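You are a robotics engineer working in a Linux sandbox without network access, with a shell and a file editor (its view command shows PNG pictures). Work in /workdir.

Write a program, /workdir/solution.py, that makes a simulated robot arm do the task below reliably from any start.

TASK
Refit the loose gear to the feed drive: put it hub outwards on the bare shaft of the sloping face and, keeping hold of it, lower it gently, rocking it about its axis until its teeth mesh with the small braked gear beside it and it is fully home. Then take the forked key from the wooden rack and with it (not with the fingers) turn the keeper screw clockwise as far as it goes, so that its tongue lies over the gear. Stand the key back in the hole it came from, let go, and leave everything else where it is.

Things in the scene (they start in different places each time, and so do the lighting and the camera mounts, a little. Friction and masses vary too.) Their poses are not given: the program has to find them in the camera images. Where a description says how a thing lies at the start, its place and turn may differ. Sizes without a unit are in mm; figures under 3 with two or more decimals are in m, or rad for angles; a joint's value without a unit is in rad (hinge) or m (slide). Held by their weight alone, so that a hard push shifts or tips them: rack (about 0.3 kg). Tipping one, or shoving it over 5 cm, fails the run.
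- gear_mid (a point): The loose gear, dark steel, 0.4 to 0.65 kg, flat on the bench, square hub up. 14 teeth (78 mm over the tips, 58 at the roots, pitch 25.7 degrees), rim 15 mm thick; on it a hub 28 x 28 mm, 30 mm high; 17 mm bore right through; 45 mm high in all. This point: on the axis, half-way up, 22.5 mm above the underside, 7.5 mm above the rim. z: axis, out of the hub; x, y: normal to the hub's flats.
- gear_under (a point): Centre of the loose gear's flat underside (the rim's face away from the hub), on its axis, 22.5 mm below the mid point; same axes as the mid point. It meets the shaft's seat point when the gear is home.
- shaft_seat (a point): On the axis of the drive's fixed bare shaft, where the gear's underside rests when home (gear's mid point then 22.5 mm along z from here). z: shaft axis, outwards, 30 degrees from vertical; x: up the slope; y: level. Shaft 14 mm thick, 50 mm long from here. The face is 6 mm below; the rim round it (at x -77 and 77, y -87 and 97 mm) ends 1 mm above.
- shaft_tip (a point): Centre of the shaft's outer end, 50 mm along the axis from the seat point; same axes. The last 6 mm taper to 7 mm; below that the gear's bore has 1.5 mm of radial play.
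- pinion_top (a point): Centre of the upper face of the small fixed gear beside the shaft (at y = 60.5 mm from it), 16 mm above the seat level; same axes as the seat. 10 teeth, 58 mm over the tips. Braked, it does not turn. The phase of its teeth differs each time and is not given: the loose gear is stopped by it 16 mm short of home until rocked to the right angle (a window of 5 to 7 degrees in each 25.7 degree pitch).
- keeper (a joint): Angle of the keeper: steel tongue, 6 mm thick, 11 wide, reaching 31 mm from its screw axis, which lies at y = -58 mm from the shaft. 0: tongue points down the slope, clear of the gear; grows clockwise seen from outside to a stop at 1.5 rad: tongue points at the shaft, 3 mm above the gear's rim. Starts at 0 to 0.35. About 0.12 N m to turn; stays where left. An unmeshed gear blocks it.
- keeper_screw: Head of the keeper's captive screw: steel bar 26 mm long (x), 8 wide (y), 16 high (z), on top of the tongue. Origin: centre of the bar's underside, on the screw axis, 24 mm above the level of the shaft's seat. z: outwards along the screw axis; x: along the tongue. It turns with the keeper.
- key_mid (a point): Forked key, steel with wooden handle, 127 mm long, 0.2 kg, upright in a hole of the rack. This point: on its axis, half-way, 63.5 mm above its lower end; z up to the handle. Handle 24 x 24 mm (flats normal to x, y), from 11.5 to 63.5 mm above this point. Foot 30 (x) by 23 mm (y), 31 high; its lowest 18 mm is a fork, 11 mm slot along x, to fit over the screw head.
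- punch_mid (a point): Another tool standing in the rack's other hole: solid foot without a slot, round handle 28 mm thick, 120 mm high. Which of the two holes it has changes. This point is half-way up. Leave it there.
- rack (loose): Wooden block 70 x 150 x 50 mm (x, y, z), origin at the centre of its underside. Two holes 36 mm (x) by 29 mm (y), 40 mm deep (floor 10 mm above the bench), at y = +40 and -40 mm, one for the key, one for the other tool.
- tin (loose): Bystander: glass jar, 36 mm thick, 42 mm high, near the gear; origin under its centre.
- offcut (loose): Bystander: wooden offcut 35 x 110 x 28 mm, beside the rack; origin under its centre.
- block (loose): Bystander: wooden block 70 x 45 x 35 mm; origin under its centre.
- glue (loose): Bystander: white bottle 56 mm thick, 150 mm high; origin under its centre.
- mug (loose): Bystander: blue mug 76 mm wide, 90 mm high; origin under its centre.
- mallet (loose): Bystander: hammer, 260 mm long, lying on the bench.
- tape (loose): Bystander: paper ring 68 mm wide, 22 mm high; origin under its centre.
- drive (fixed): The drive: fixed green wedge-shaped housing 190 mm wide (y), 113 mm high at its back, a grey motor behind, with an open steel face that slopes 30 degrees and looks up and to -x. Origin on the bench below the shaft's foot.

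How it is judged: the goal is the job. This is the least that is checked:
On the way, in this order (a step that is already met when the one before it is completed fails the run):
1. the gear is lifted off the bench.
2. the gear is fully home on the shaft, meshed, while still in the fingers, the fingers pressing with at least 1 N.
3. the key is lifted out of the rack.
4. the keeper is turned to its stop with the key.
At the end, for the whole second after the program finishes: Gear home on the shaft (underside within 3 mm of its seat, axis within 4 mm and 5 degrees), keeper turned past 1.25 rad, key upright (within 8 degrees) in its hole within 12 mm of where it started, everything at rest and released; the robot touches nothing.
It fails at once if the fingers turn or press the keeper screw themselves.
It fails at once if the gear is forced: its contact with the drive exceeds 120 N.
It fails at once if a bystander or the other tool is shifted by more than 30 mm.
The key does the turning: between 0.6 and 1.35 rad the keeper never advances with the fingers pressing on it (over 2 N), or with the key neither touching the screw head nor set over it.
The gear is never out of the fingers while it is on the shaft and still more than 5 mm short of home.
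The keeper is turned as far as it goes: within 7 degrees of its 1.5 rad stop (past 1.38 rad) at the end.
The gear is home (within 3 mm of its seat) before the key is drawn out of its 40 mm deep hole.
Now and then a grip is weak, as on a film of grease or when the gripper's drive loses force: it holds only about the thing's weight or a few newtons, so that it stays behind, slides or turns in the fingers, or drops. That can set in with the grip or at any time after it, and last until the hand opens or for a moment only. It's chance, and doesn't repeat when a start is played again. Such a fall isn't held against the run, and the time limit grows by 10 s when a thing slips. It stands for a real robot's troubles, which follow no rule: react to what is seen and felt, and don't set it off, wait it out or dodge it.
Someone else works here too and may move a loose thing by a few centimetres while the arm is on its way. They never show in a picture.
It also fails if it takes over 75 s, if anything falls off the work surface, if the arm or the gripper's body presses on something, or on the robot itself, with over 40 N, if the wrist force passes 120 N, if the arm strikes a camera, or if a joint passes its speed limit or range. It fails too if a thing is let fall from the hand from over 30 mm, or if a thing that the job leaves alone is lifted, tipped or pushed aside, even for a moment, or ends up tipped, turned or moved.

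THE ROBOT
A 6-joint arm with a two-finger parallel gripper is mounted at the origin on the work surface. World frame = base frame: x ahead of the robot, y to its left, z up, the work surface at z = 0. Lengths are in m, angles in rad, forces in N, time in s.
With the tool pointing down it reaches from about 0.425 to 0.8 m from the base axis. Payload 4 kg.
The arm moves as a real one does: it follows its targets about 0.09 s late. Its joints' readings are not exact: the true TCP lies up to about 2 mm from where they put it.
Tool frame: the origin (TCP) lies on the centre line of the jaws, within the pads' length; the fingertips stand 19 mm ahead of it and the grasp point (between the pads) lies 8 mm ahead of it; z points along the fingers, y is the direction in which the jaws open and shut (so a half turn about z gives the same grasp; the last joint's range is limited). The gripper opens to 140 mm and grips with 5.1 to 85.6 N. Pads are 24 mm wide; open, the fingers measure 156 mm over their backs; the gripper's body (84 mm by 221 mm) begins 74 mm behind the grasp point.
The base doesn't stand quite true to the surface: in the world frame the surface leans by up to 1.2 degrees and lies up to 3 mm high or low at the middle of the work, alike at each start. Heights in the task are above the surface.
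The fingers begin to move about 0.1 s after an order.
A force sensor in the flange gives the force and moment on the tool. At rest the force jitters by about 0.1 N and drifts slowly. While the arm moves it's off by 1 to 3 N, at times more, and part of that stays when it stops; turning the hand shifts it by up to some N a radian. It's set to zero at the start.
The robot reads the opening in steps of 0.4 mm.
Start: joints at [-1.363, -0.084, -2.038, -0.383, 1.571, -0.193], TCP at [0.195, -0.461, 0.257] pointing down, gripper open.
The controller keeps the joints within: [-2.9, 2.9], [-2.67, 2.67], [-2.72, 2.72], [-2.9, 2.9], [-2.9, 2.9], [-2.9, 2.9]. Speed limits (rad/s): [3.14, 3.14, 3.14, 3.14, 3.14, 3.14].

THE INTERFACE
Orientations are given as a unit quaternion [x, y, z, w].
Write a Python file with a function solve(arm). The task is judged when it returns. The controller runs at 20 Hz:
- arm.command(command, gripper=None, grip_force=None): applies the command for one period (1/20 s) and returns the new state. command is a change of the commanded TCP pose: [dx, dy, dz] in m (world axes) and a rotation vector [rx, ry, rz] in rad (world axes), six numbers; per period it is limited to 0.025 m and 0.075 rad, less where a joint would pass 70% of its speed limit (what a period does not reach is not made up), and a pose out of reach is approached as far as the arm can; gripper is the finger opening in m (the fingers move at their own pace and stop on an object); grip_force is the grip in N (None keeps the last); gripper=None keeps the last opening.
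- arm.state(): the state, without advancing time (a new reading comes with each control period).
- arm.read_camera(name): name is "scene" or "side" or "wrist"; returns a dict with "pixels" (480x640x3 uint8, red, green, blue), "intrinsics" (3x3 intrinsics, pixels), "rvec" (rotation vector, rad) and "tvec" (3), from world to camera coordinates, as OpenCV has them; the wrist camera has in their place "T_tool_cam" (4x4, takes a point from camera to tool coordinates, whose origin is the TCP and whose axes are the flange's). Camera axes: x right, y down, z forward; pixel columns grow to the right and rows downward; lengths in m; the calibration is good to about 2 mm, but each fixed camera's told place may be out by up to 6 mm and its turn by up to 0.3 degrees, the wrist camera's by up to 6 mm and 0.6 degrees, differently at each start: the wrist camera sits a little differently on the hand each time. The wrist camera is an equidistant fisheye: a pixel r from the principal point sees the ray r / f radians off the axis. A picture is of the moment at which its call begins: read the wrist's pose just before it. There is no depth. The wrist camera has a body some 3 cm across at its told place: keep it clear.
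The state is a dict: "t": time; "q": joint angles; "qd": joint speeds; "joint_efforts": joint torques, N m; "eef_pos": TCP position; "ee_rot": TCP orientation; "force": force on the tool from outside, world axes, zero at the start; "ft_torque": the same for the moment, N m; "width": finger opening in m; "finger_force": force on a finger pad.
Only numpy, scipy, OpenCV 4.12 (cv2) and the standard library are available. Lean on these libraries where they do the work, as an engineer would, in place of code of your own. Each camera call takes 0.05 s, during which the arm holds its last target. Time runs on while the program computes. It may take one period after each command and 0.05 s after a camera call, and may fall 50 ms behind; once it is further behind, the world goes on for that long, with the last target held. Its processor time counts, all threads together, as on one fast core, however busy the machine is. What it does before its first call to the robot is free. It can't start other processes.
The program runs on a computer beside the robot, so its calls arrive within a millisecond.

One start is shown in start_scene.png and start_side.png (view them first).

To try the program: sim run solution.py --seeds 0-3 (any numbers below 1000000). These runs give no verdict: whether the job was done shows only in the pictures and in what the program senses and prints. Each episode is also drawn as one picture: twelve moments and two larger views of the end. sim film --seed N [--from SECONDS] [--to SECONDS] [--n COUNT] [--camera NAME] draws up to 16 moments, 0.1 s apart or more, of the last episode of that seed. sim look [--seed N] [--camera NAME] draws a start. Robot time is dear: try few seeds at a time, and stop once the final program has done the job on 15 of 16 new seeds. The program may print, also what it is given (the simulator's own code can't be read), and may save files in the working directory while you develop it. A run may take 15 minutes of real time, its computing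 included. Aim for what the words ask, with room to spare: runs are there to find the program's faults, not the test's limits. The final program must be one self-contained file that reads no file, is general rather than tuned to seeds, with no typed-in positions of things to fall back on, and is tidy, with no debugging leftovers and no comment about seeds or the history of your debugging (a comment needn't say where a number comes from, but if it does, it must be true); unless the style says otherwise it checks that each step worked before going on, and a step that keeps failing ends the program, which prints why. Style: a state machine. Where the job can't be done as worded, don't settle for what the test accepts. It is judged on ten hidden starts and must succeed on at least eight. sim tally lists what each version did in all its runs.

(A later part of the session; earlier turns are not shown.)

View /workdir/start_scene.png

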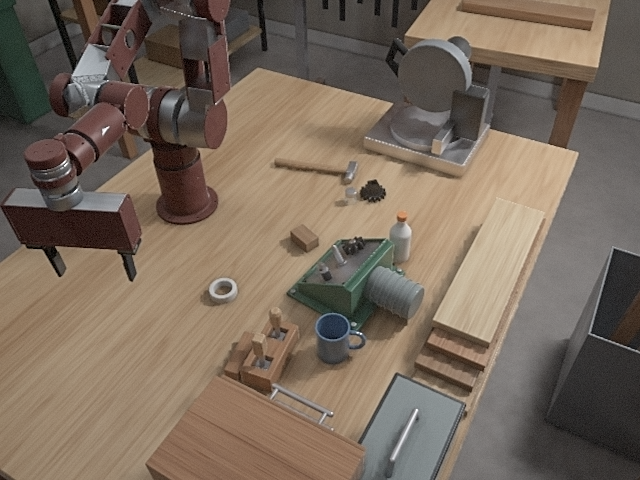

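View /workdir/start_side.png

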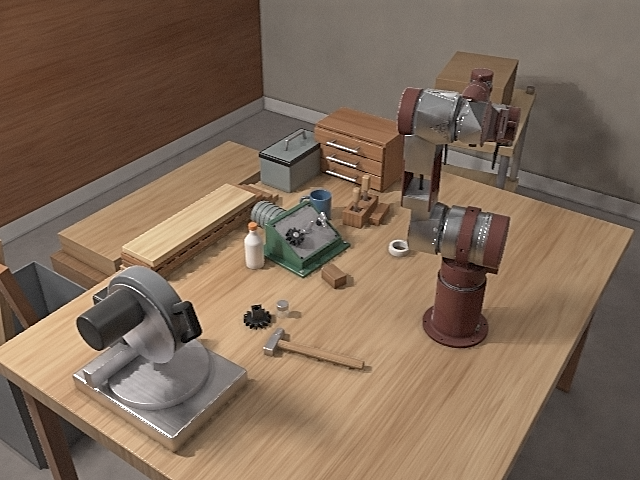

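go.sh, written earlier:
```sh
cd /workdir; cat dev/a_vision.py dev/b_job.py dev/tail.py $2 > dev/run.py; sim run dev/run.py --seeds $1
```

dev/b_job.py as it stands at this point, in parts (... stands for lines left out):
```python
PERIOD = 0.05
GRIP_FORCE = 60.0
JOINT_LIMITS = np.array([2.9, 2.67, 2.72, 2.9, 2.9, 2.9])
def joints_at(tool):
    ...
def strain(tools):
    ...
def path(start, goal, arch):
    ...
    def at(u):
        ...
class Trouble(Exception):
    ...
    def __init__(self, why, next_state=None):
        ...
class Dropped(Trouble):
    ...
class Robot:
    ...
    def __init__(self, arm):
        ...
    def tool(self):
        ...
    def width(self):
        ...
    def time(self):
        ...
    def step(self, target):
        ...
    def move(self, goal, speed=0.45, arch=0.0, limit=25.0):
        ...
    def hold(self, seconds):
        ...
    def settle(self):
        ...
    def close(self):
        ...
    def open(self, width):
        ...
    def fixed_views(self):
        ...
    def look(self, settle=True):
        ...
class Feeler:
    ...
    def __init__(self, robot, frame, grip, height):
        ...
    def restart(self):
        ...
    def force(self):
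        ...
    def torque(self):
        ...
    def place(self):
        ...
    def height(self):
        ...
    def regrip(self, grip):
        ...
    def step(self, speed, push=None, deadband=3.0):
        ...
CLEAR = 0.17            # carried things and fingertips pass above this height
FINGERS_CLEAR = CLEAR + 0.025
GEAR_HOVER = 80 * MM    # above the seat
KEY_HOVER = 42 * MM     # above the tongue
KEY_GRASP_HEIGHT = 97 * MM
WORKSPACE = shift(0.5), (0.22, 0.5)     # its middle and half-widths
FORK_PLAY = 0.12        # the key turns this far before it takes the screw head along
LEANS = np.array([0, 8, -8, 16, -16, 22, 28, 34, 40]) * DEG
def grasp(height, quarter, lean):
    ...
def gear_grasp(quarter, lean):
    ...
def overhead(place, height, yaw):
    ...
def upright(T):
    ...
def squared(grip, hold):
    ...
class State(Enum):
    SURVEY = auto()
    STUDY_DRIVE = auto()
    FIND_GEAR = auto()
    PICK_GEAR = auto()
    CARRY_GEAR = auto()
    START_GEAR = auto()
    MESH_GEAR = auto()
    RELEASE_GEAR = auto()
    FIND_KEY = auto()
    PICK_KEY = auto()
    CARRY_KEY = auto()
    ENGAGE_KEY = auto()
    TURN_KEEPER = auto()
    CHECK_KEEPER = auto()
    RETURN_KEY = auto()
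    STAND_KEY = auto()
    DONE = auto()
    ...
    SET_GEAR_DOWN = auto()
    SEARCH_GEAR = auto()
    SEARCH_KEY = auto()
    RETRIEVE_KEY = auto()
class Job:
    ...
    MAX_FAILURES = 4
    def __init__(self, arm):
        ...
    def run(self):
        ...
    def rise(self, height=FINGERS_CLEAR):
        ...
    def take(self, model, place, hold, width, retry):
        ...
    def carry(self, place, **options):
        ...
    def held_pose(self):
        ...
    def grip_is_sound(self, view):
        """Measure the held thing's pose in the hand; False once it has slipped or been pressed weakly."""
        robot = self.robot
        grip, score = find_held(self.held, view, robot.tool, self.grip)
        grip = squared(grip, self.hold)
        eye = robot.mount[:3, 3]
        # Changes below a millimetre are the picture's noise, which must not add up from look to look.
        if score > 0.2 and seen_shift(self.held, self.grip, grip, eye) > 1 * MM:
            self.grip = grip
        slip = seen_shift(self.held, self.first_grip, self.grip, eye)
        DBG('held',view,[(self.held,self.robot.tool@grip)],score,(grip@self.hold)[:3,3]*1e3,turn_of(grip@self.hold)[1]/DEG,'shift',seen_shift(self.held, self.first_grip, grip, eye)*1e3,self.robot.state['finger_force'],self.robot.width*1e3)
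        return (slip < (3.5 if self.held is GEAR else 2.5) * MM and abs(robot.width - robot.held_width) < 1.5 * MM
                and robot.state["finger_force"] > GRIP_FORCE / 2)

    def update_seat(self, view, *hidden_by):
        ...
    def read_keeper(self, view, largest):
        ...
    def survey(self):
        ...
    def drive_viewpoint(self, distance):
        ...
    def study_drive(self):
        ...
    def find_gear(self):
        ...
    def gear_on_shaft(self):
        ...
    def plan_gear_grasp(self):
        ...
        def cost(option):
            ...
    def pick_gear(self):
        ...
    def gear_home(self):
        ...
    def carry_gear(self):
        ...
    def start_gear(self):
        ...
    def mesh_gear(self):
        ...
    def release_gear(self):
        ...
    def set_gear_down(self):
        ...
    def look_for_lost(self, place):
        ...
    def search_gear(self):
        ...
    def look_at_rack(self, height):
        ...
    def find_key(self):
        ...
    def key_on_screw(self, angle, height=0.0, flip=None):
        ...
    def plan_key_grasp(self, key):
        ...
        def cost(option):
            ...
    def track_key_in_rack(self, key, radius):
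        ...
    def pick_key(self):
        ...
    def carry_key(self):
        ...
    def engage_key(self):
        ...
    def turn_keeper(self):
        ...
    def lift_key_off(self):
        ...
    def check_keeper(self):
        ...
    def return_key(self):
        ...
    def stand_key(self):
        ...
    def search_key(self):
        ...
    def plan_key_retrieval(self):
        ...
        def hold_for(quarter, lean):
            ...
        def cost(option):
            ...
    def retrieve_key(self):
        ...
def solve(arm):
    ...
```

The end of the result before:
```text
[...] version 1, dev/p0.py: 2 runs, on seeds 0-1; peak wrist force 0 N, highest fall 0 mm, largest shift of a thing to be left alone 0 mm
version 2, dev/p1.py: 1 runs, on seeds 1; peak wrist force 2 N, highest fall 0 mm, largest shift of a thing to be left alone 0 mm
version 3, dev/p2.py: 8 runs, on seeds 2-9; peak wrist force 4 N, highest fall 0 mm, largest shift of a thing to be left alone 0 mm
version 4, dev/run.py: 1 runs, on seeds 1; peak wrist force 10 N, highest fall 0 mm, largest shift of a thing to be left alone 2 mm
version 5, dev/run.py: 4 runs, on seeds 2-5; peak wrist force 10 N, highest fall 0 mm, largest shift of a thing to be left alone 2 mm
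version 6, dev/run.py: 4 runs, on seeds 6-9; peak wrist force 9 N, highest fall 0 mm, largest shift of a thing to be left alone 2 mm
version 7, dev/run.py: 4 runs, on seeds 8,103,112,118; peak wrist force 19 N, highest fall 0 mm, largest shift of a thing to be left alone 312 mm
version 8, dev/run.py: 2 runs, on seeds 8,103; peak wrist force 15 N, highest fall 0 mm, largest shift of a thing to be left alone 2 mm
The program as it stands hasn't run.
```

```bash
cd /workdir; sim --help; sim tally --help; ls -t pics | head -20; ls -t /tmp/bash_jobs.*/ | head -3; grep -l "312" /tmp/bash_jobs.*/*/stdout | head; sed -n 320,342p dev/a_vision.py
```

```text
usage: sim [-h] {run,look,film,tally} ...

positional arguments:
  {run,look,film,tally}

options:
  -h, --help            show this help message and exit
usage: sim tally [-h] [program]

positional arguments:
  program

options:
  -h, --help  show this help message and exit
film_26_103.png
film_26_8.png
part_0_8.png
film_24_118.png
film_24_112.png
film_24_103.png
film_24_8.png
m.png
m2.png
look_41.png
look_40.png
look_39.png
look_38.png
look_37.png
look_36.png
look_35.png
look_34.png
look_33.png
look_32.png
look_31.png
3765d5e9e646
                value = np.minimum((0.33 - abs(warmth) * (light + 25) / (light0 + 25)) / 0.08, red / 8 + 1.5)
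                if name == "dark":
                    value = np.minimum(value, (0.8 - light / light0) / 0.15)
            self.cache[name] = np.clip(value, -1, 1)
        return self.cache[name]

    def bench_colour(self):
        if "bench" not in self.cache:
            grid = np.stack(np.meshgrid(np.arange(0.2, 0.7, 0.01), np.arange(-0.45, 0.45, 0.01), [0.0]), -1)[:, :, 0]
            seen = self.read(self.image, grid).reshape(-1, 3)
            self.cache["bench"] = np.median(seen[(seen[:, 0] > 70) & (seen[:, 2] > 15)], axis=0)
        return self.cache["bench"]

    def edge_field(self, channels):
        """Direction (as a doubled angle) and clearness of the edge at each pixel."""
        if channels not in self.cache:
            gx, gy = (cv2.Sobel(self.image, -1, dx, 1 - dx, scale=1 / 8) for dx in (1, 0))
            weights = np.float32([channels]) ** 2
            xx, yy, xy = (cv2.transform(a * b, weights) for a, b in ((gx, gx), (gy, gy), (gx, gy)))
            total = xx + yy + (2 + cv2.blur(self.image[..., 0], (5, 5)) / 50) ** 2
            self.cache[channels] = cv2.GaussianBlur(cv2.merge([(xx - yy) / total, 2 * xy / total]), (3, 3), 0.7)
        return self.cache[channels]
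```

View /workdir/pics/film_24_8.png

View /workdir/pics/film_24_118.png

View /workdir/pics/film_24_112.png

View /workdir/pics/film_24_103.png

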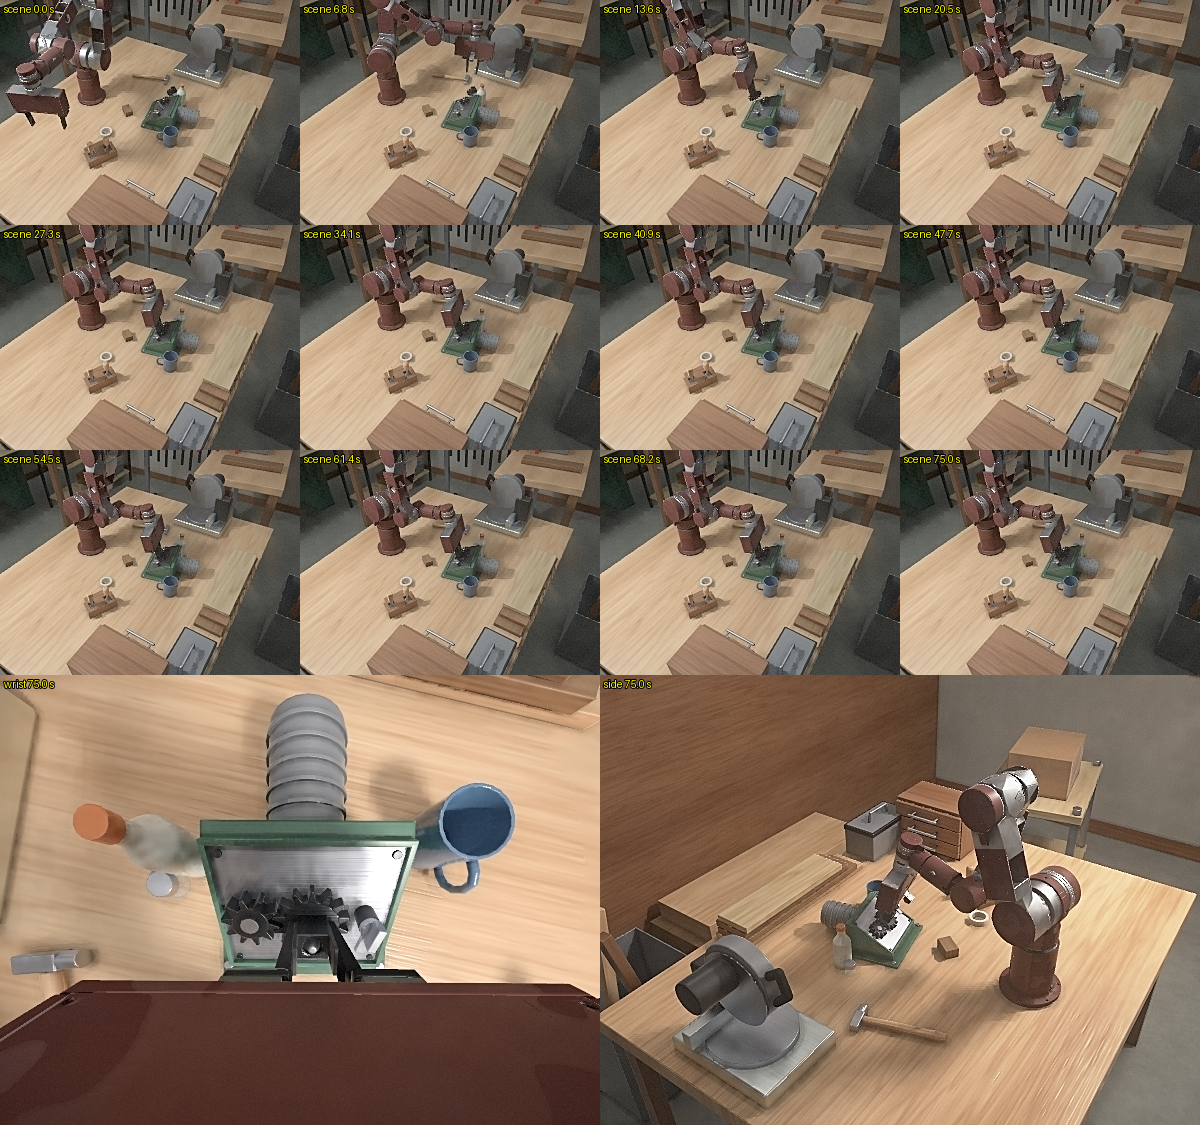

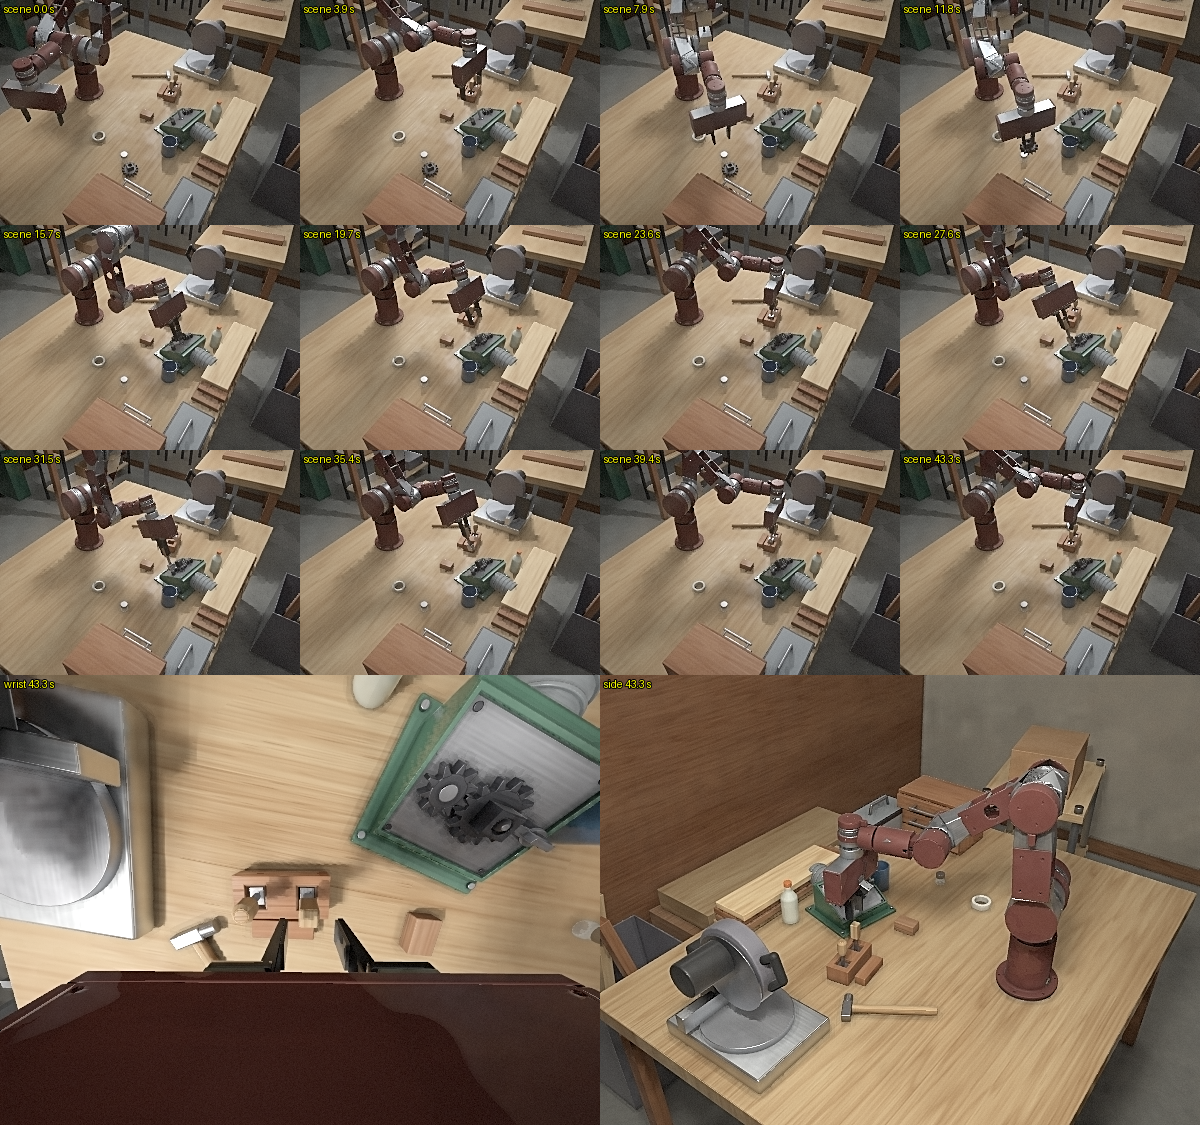

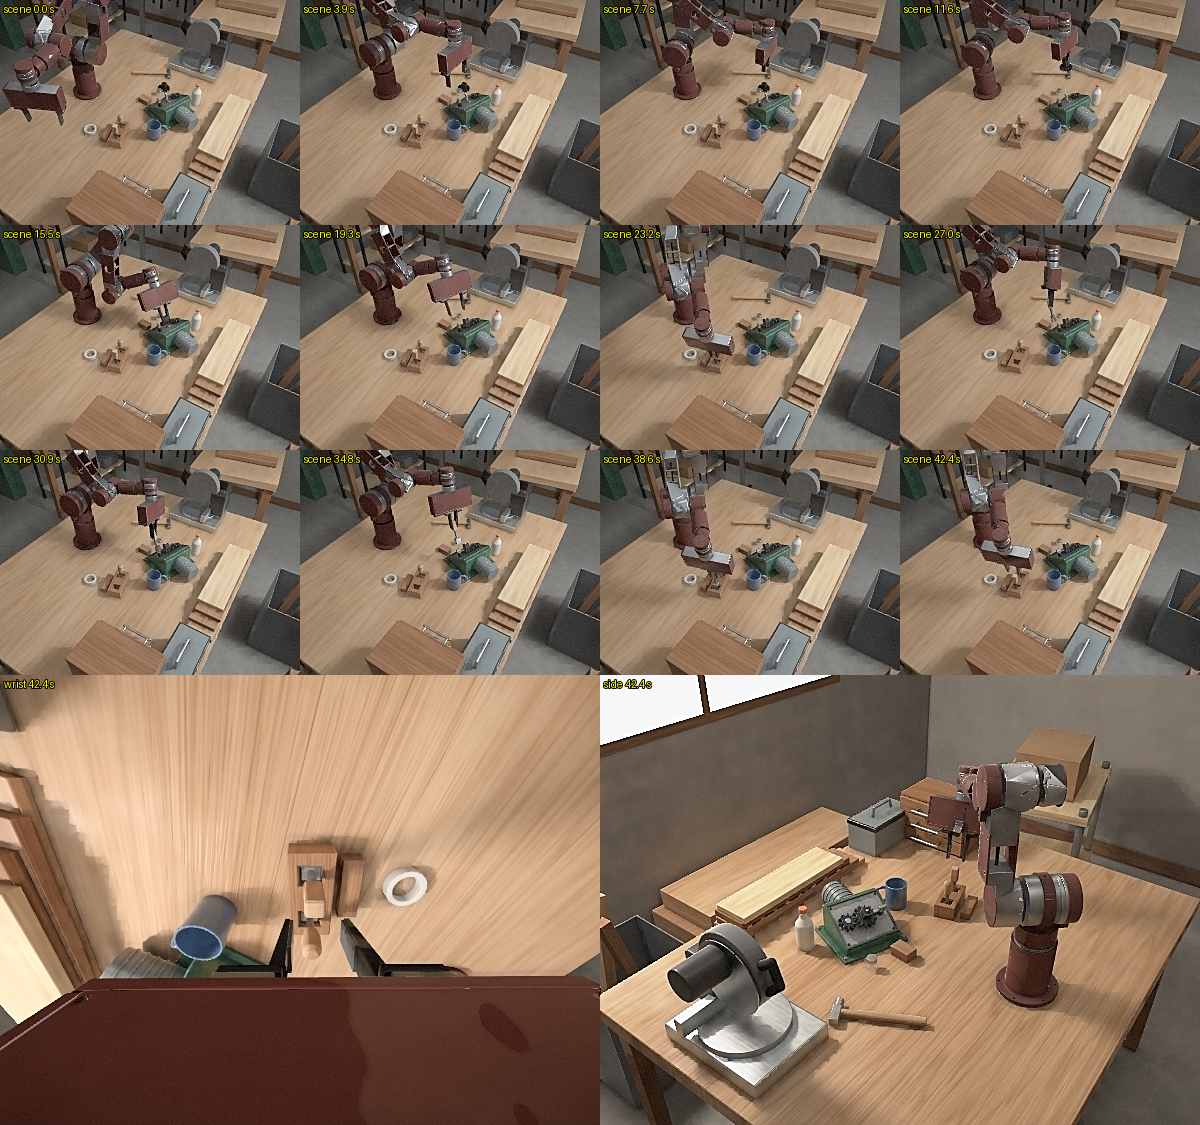

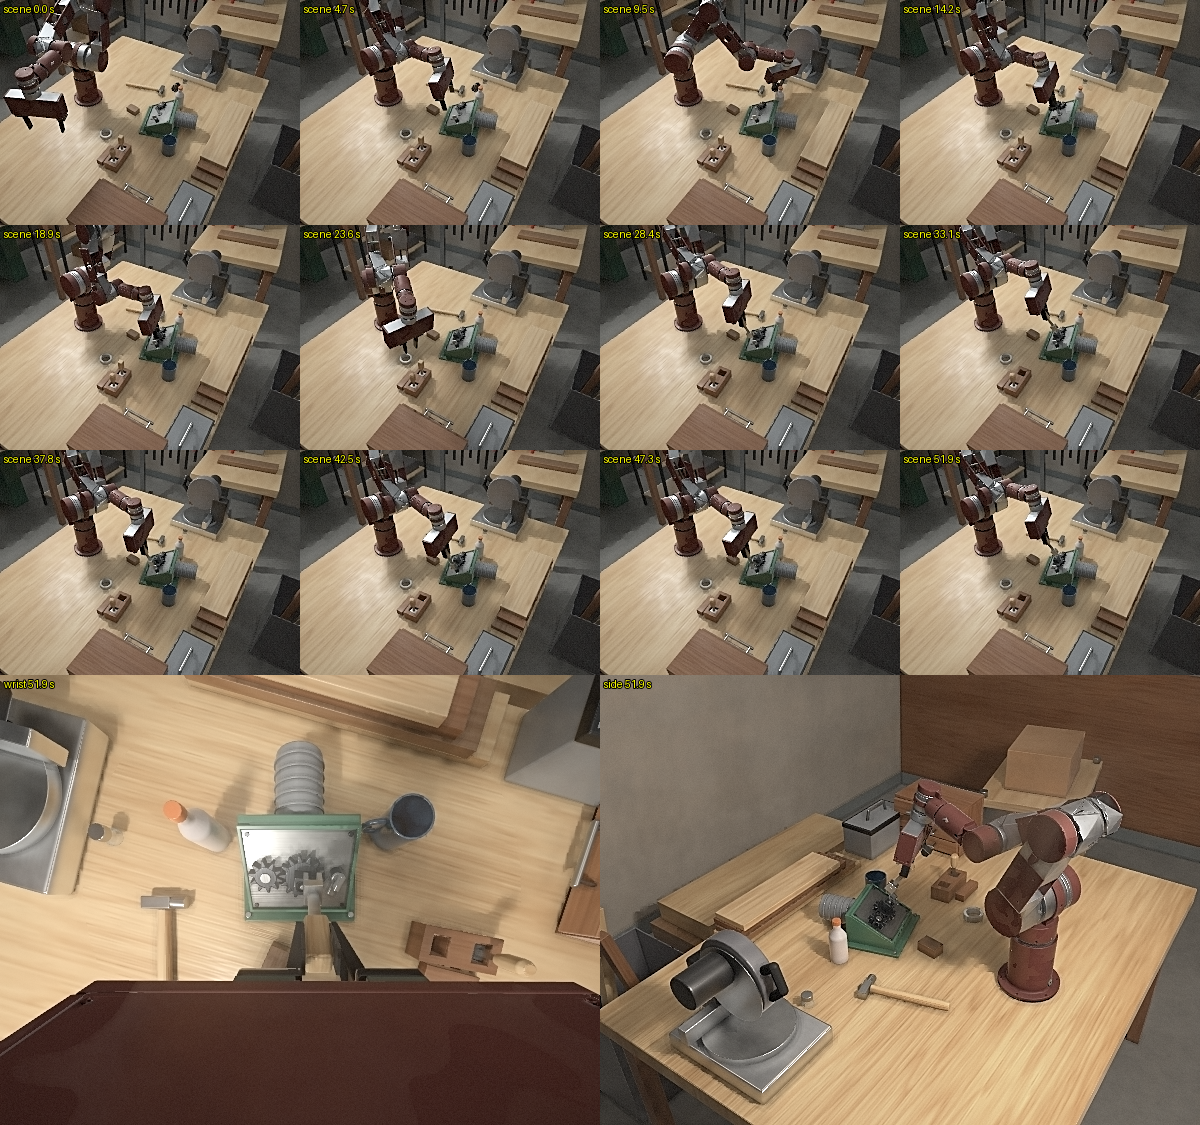

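```bash
cd /workdir; cat > dev/hook.py <<'EOF'

# FAULTS: (state, delay, duration, mode); mode 'weak' = least force, 'open' = fingers ease 1.5 mm apart
_cur=['',0.0]; _on={}
_pr=print
def print(*a,**k):
    if a and isinstance(a[0],str) and ' s  ' in a[0][:10]:
        _cur[:]=[a[0].split()[-1],_R.job.robot.time]
    _pr(*a,**k)
def HOOK(rec,g,f):
    t=rec.job.robot.time
    for i,(st,delay,dur,mode) in enumerate(FAULTS):
        hw=rec.job.robot.held_width
        if i not in _on and _cur[0]==st and hw and t>=_cur[1]+delay:
            _on[i]=[t,hw]; _pr('   !!! fault',st,mode,round(t,2))
        if i in _on and _on[i] and g>0.01: _on[i]=None
        if _on.get(i) and t<_on[i][0]+dur:
            if mode=='weak': f=5.1
            else: g=_on[i][1]+0.0015
    return g,f
EOF
cat > dev/f.sh <<'EOF'
cd /workdir; (echo "FAULTS=$2"; cat dev/hook.py; echo "$3") > dev/h_tmp.py; bash dev/go.sh $1 dev/h_tmp.py
EOF
sed -i 's/(3.5 if self.held is GEAR else 2.5) \* MM/3.2 * MM/' dev/b_job.py
bash dev/f.sh 10 "[('PICK_GEAR',0,0.6,'open'),('PICK_KEY',0,0.8,'open')]"; bash dev/f.sh 11 "[('CARRY_GEAR',1.2,0.4,'open'),('CARRY_KEY',1.3,0.4,'open')]"
```

```text
seed 10: ran (53.15 s, 1.95 s of it while the program computed)
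  peaks (forces smoothed over 0.04 s; joint_speed as a share of its limit): {'wrist_N': 10.56, 'joint_speed': 0.55}
  printed:
      0.0 s  SURVEY
      3.3 s  STUDY_DRIVE
            # keeper 0.125 0.317
            # drive 0.719 [622.51 -22.25  78.96] [-4.31 -0.63] -15.921 4.0 0.469
      5.4 s  FIND_GEAR
            # gear 0.459 [ 474.06 -195.85   -2.4 ] 0.146 [ 4.06 -5.85]
      7.5 s  PICK_GEAR
            # plan (2, 0.0) 0.143 [0.06, 0.0, 0.06, 0.0]
            # gear 0.476 [ 474.3  -195.     -3.87] 0.214
            # gear 0.503 [ 474.24 -194.7    -3.53] 0.581
            # closed 0.028 59.998
       !!! fault PICK_GEAR open 10.32
            # held 0.516 [-2.46  0.   16.09] 1.149 shift 8.047 0.0 29.04
             the gear slips as it is lifted
     10.8 s  SET_GEAR_DOWN
     11.2 s  FIND_GEAR
            # gear 0.463 [ 473.13 -195.04   -2.12] 0.265 [-0.93  0.81]
     12.7 s  PICK_GEAR
            # plan (2, 0.0) 0.144 [0.06, 0.0, 0.06, 0.0]
            # gear 0.476 [ 473.46 -194.3    -3.51] 0.042
            # gear 0.498 [ 473.29 -194.04   -3.34] 0.361
            # closed 0.028 59.996
            # held 0.469 [-0.85  0.    0.17] 0.587 shift 0.179 59.995 27.588
     16.0 s  CARRY_GEAR
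            # held 0.496 [-0.18  0.   -0.52] -0.243 shift 0.405 59.995 27.588
            # seat 0.695 [-0.22  0.65  0.15] [-0.   -0.04  0.  ]
     18.6 s  START_GEAR
     20.2 s  MESH_GEAR
            # home [-1.22 -0.17 -1.19] [ 0.    0.   -2.13] [ 2.3   0.18 10.11] 0.693 2.0
            # held 0.442 [-0.6   0.    0.47] -0.003 shift 0.377 59.995 27.588
     23.0 s  RELEASE_GEAR
            # seat 0.721 [-0.02  0.14  0.03] [-0.01 -0.05 -0.01]
            # gearhome 0.489 [-1.34  0.01 -0.86]
     24.2 s  FIND_KEY
            # rack 0.671 [480.08 201.53  -0.26] -4.462 0.016
            # evidence -0.338
     26.1 s  PICK_KEY
            # plan (0, 0.0, 0) 0.362 [0.03, 0.14, 0.03, 0.12]
            # key 0.599 [ 0.29 -0.4  -0.31] [-0.31 -0.01 -0.06]
            # key 0.708 [-0.04 -0.03 -0.85] [-0.3  -0.07 -0.94]
            # closed 0.024 59.805
       !!! fault PICK_KEY open 28.56
            # held 0.652 [-1.44  0.   20.9 ] 0.329 shift 10.728 0.097 25.047
             the key slips as it is lifted
     29.1 s  STAND_KEY
            # stood [1.9  0.55 4.06] [-0.12  0.    2.24] [-3.52 -0.83  9.93] 0.0
            # held 0.615 [-2.62  0.   20.63] 0.563 shift 9.587 60.017 23.595
            # key 0.59 [-0.82 -0.35  0.08] [-0.25 -0.13  0.67]
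     30.9 s  PICK_KEY
            # plan (0, 0.0, 0) 0.362 [0.03, 0.14, 0.03, 0.12]
            # key 0.615 [-0.66 -0.41 -0.02] [-0.37 -0.12  0.57]
            # key 0.665 [-1.1  -0.04 -0.57] [-0.38 -0.14 -0.26]
            # closed 0.024 59.978
            # held 0.609 [-0.97  0.    1.55] 0.285 shift 0.64 59.977 23.595
     33.6 s  CARRY_KEY
            # held 0.64 [-1.41  0.    1.14] 0.459 shift 0.659 59.976 23.595
            # seat 0.688 [ 0.41 -0.33 -0.38] [-0.   -0.03 -0.01]
     36.4 s  ENGAGE_KEY
            # engaged [1.14 0.26 0.9 ] [0.   0.   0.03] [-2.19 -0.43  8.79] 0.0
            # held 0.577 [-1.46  0.    1.2 ] 0.384 shift 0.642 59.973 23.595
     38.6 s  TURN_KEEPER
            # turned 1.753 1.727 0.472 0.06 [-1.96  0.36  1.51] [0.  0.  2.9] True
     42.3 s  CHECK_KEEPER
            # held 0.619 [-2.22  0.    2.79] 0.662 shift 0.742 59.976 23.595
            # held 0.678 [-1.55  0.    1.45] 0.5 shift 0.653 59.976 23.595
            # seat 0.674 [-0.1  -0.52  0.23] [-0.01 -0.02  0.02]
            # keeper 1.6 0.388
     44.6 s  RETURN_KEY
            # held 0.559 [-1.62  0.    1.68] 0.555 shift 0.644 59.977 23.595
            # rack 0.672 [-0.72 -0.5  -0.03] -0.562
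            # held 0.65 [-0.88  0.    1.11] 0.274 shift 0.549 59.977 23.595
     48.1 s  STAND_KEY
            # stood [ 1.55  0.42 -0.54] [ 0.    0.   -1.97] [-0.86 -0.3   7.58] 0.0
            # held 0.597 [-1.24  0.    1.5 ] -0.184 shift 0.528 59.975 23.595
            # key 0.603 [ 1.28  0.34 -0.69] [-0.22  0.04  0.55]
     51.7 s  done
    rec 5010
seed 10 drawn, picture: /workdir/pics/film_27_10.png
1 run
seed 11: ran (44.83 s, 3.23 s of it while the program computed)
  peaks (forces smoothed over 0.04 s; joint_speed as a share of its limit): {'wrist_N': 20.59, 'joint_speed': 0.5}
  printed:
      0.0 s  SURVEY
      2.8 s  STUDY_DRIVE
            # keeper 0.35 0.331
            # drive 0.588 [453.56 110.57  78.14] [-1.17 -1.81] -8.793 28.0 0.37
      3.9 s  FIND_GEAR
            # gear 0.447 [ 435.21 -352.26   -2.07] 0.123 [0.21 2.74]
      6.2 s  PICK_GEAR
            # plan (2, 0.3839724354387525) 0.962 [0.0, 0.0, 0.0, 0.0]
            # gear 0.622 [ 436.32 -351.46   -3.26] 0.561
            # gear 0.62 [ 435.87 -351.05   -3.8 ] 0.61
            # closed 0.028 59.98
            # held 0.578 [-0.4   0.    0.35] 0.677 shift 0.425 59.977 27.588
      9.8 s  CARRY_GEAR
       !!! fault CARRY_GEAR open 10.97
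             the fingers have lost what they held
     11.6 s  SEARCH_GEAR
            # lost [(array([ 485., -245.,    0.]), 0.38), (array([405., 220.,   0.]), 0.11), (array([635., 100.,   0.]), 0.18), (array([ 486., -249.,    0.]), 0.24), (array([ 274., -271.,    0.]), 0.24), (array([487.,  29., 104.]), 0.02), (array([455., 163.,  74.]), 0.17)]
     12.7 s  FIND_GEAR
            # gear 0.473 [ 483.46 -244.77   -0.26] 0.247 [-1.54  0.23]
     13.9 s  PICK_GEAR
            # plan (2, 0.3839724354387525) 0.866 [0.0, 0.0, 0.0, 0.0]
            # gear 0.622 [ 483.72 -243.9    -2.91] 0.536
            # gear 0.613 [ 483.89 -243.5    -2.86] 0.769
            # closed 0.028 59.993
            # held 0.556 [-0.69  0.    0.75] 1.206 shift 0.82 59.992 27.588
     17.3 s  CARRY_GEAR
            # held 0.524 [-0.49  0.    0.52] 0.855 shift 0.531 59.992 27.588
            # seat 0.616 [-0.21  0.09  0.51] [ 0.   -0.01 -0.02]
     19.9 s  START_GEAR
     21.6 s  MESH_GEAR
            # home [-0.1  -0.48 -1.45] [ 1.46  0.   -1.49] [ 4.89 -1.04  7.28] -0.304 2.0
            # held 0.383 [-0.54  0.    0.29] 0.435 shift 0.159 59.991 27.588
     24.4 s  RELEASE_GEAR
            # seat 0.667 [ 0.33 -0.    0.17] [-0.01 -0.03  0.06]
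            # gearhome 0.425 [-3.34  0.1  -2.59]
     25.7 s  FIND_KEY
            # rack 0.673 [486.96 370.13  -1.91] 23.417 0.01
            # evidence -0.394
     27.7 s  PICK_KEY
            # plan (1, 0.4886921905584123, 0) 2.413 [0.32, 0.33, 0.22, 0.22]
            # key 0.666 [-0.2   1.16 -0.46] [-0.37 -0.87 -2.25]
            # key 0.597 [-0.42  1.19  0.33] [-0.34 -0.82 -3.83]
            # closed 0.024 59.932
            # held 0.629 [ 0.45  0.   -2.53] 0.606 shift 1.336 59.933 23.595
     31.6 s  CARRY_KEY
       !!! fault CARRY_KEY open 32.89
             the fingers have lost what they held
     33.5 s  SEARCH_KEY
            # seat 0.7 [-0.31 -0.19 -0.86] [-0.    0.    0.05]
            # lost [(array([ 290., -170.,   13.]), 91, 0.05), (array([466.,  98., 105.]), 91, 0.22), (array([432.,  51., 100.]), 36, 0.15)]
             the key is nowhere to be seen
     35.6 s  SEARCH_KEY
            # seat 0.531 [-0.46 -1.3   0.5 ] [-0.   -0.02 -0.25]
            # lost [(array([309., 263.,  12.]), 94, 0.55), (array([441., 190.,  71.]), 122, 0.15)]
     38.3 s  RETRIEVE_KEY
            # plan (0, 0.0, 0) inf
             the fallen key cannot be reached
     38.3 s  SEARCH_KEY
            # seat 0.649 [ 0.43  0.3  -0.37] [-0.09 -0.07  0.19]
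            # lost [(array([309., 260.,  10.]), 91, 0.62), (array([475., 102.,  98.]), 105, 0.14)]
     40.4 s  RETRIEVE_KEY
            # plan (0, 0.0, 0) inf
             the fallen key cannot be reached
     40.4 s  SEARCH_KEY
            # seat 0.638 [-0.05 -0.08 -0.36] [-0.07 -0.06  0.02]
            # lost [(array([309., 260.,  10.]), 91, 0.58), (array([476., 101.,  96.]), 105, 0.13)]
     41.7 s  RETRIEVE_KEY
            # plan (0, 0.0, 0) inf
             the fallen key cannot be reached
     41.7 s  SEARCH_KEY
            # seat 0.647 [ 0.01 -0.   -0.05] [-0.06 -0.06  0.01]
            # lost [(array([310., 260.,  10.]), 91, 0.59), (array([475., 102.,  98.]), 106, 0.14)]
     43.0 s  RETRIEVE_KEY
            # plan (0, 0.0, 0) inf
             the fallen key cannot be reached
    Giving up: RETRIEVE_KEY keeps failing: the fallen key cannot be reached
    rec 7767
seed 11 drawn, picture: /workdir/pics/film_28_11.png
1 run
```

View /workdir/pics/film_28_11.png

```bash
cd /workdir; python3 dev/show.py 7767 lost; cat dev/show.py; ls dev
```

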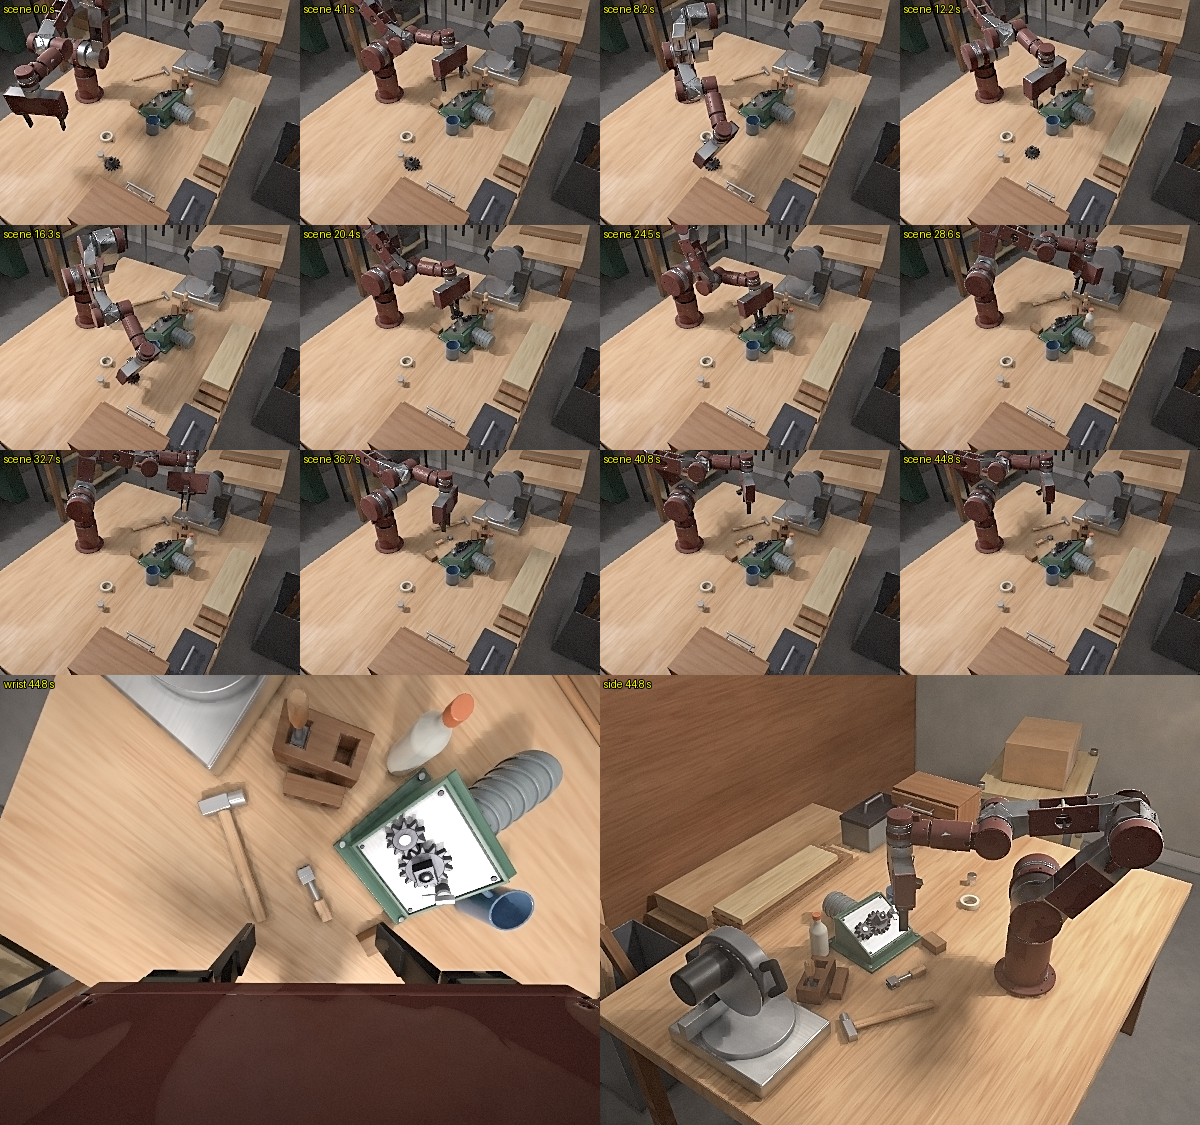

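```text
import sys,pickle; sys.path.insert(0,'/workdir/dev')
import a_vision as A; from dv import *
o=[]
tags=sys.argv[2].split(',') if len(sys.argv)>2 else None
for key in sys.argv[1].split(','):
  d=pickle.load(open('/workdir/data/r_%s.pkl'%key,'rb'))
  for t,i,cam,b,it in d['dbg']:
    if tags and t not in tags: continue
    n,s,c=d['shots'][i];g=lambda l:[(getattr(A,m),T) for m,T in l if m]
    im=draw(A.View(c,cam,g(b)),g(it),c['pixels'],360);cv2.putText(im,'%s %s %.1f'%(key,t,s['t']),(3,14),0,.5,(0,255,255));o.append(im)
mosaic(o,5)
a_vision.py
b_job.py
ba.py
ba2.py
core.py
dv.py
f.sh
f2.py
f3.py
fing.py
go.sh
h_tmp.py
hook.py
kin.py
lg.py
p0.py
p1.py
p2.py
p2tail.py
rect.py
rect2.py
run.py
show.py
t1.py
t2.py
t3.py
t4.py
t5.py
t6.py
t7.py
t8.py
t9.py
tail.py
vis.py
```

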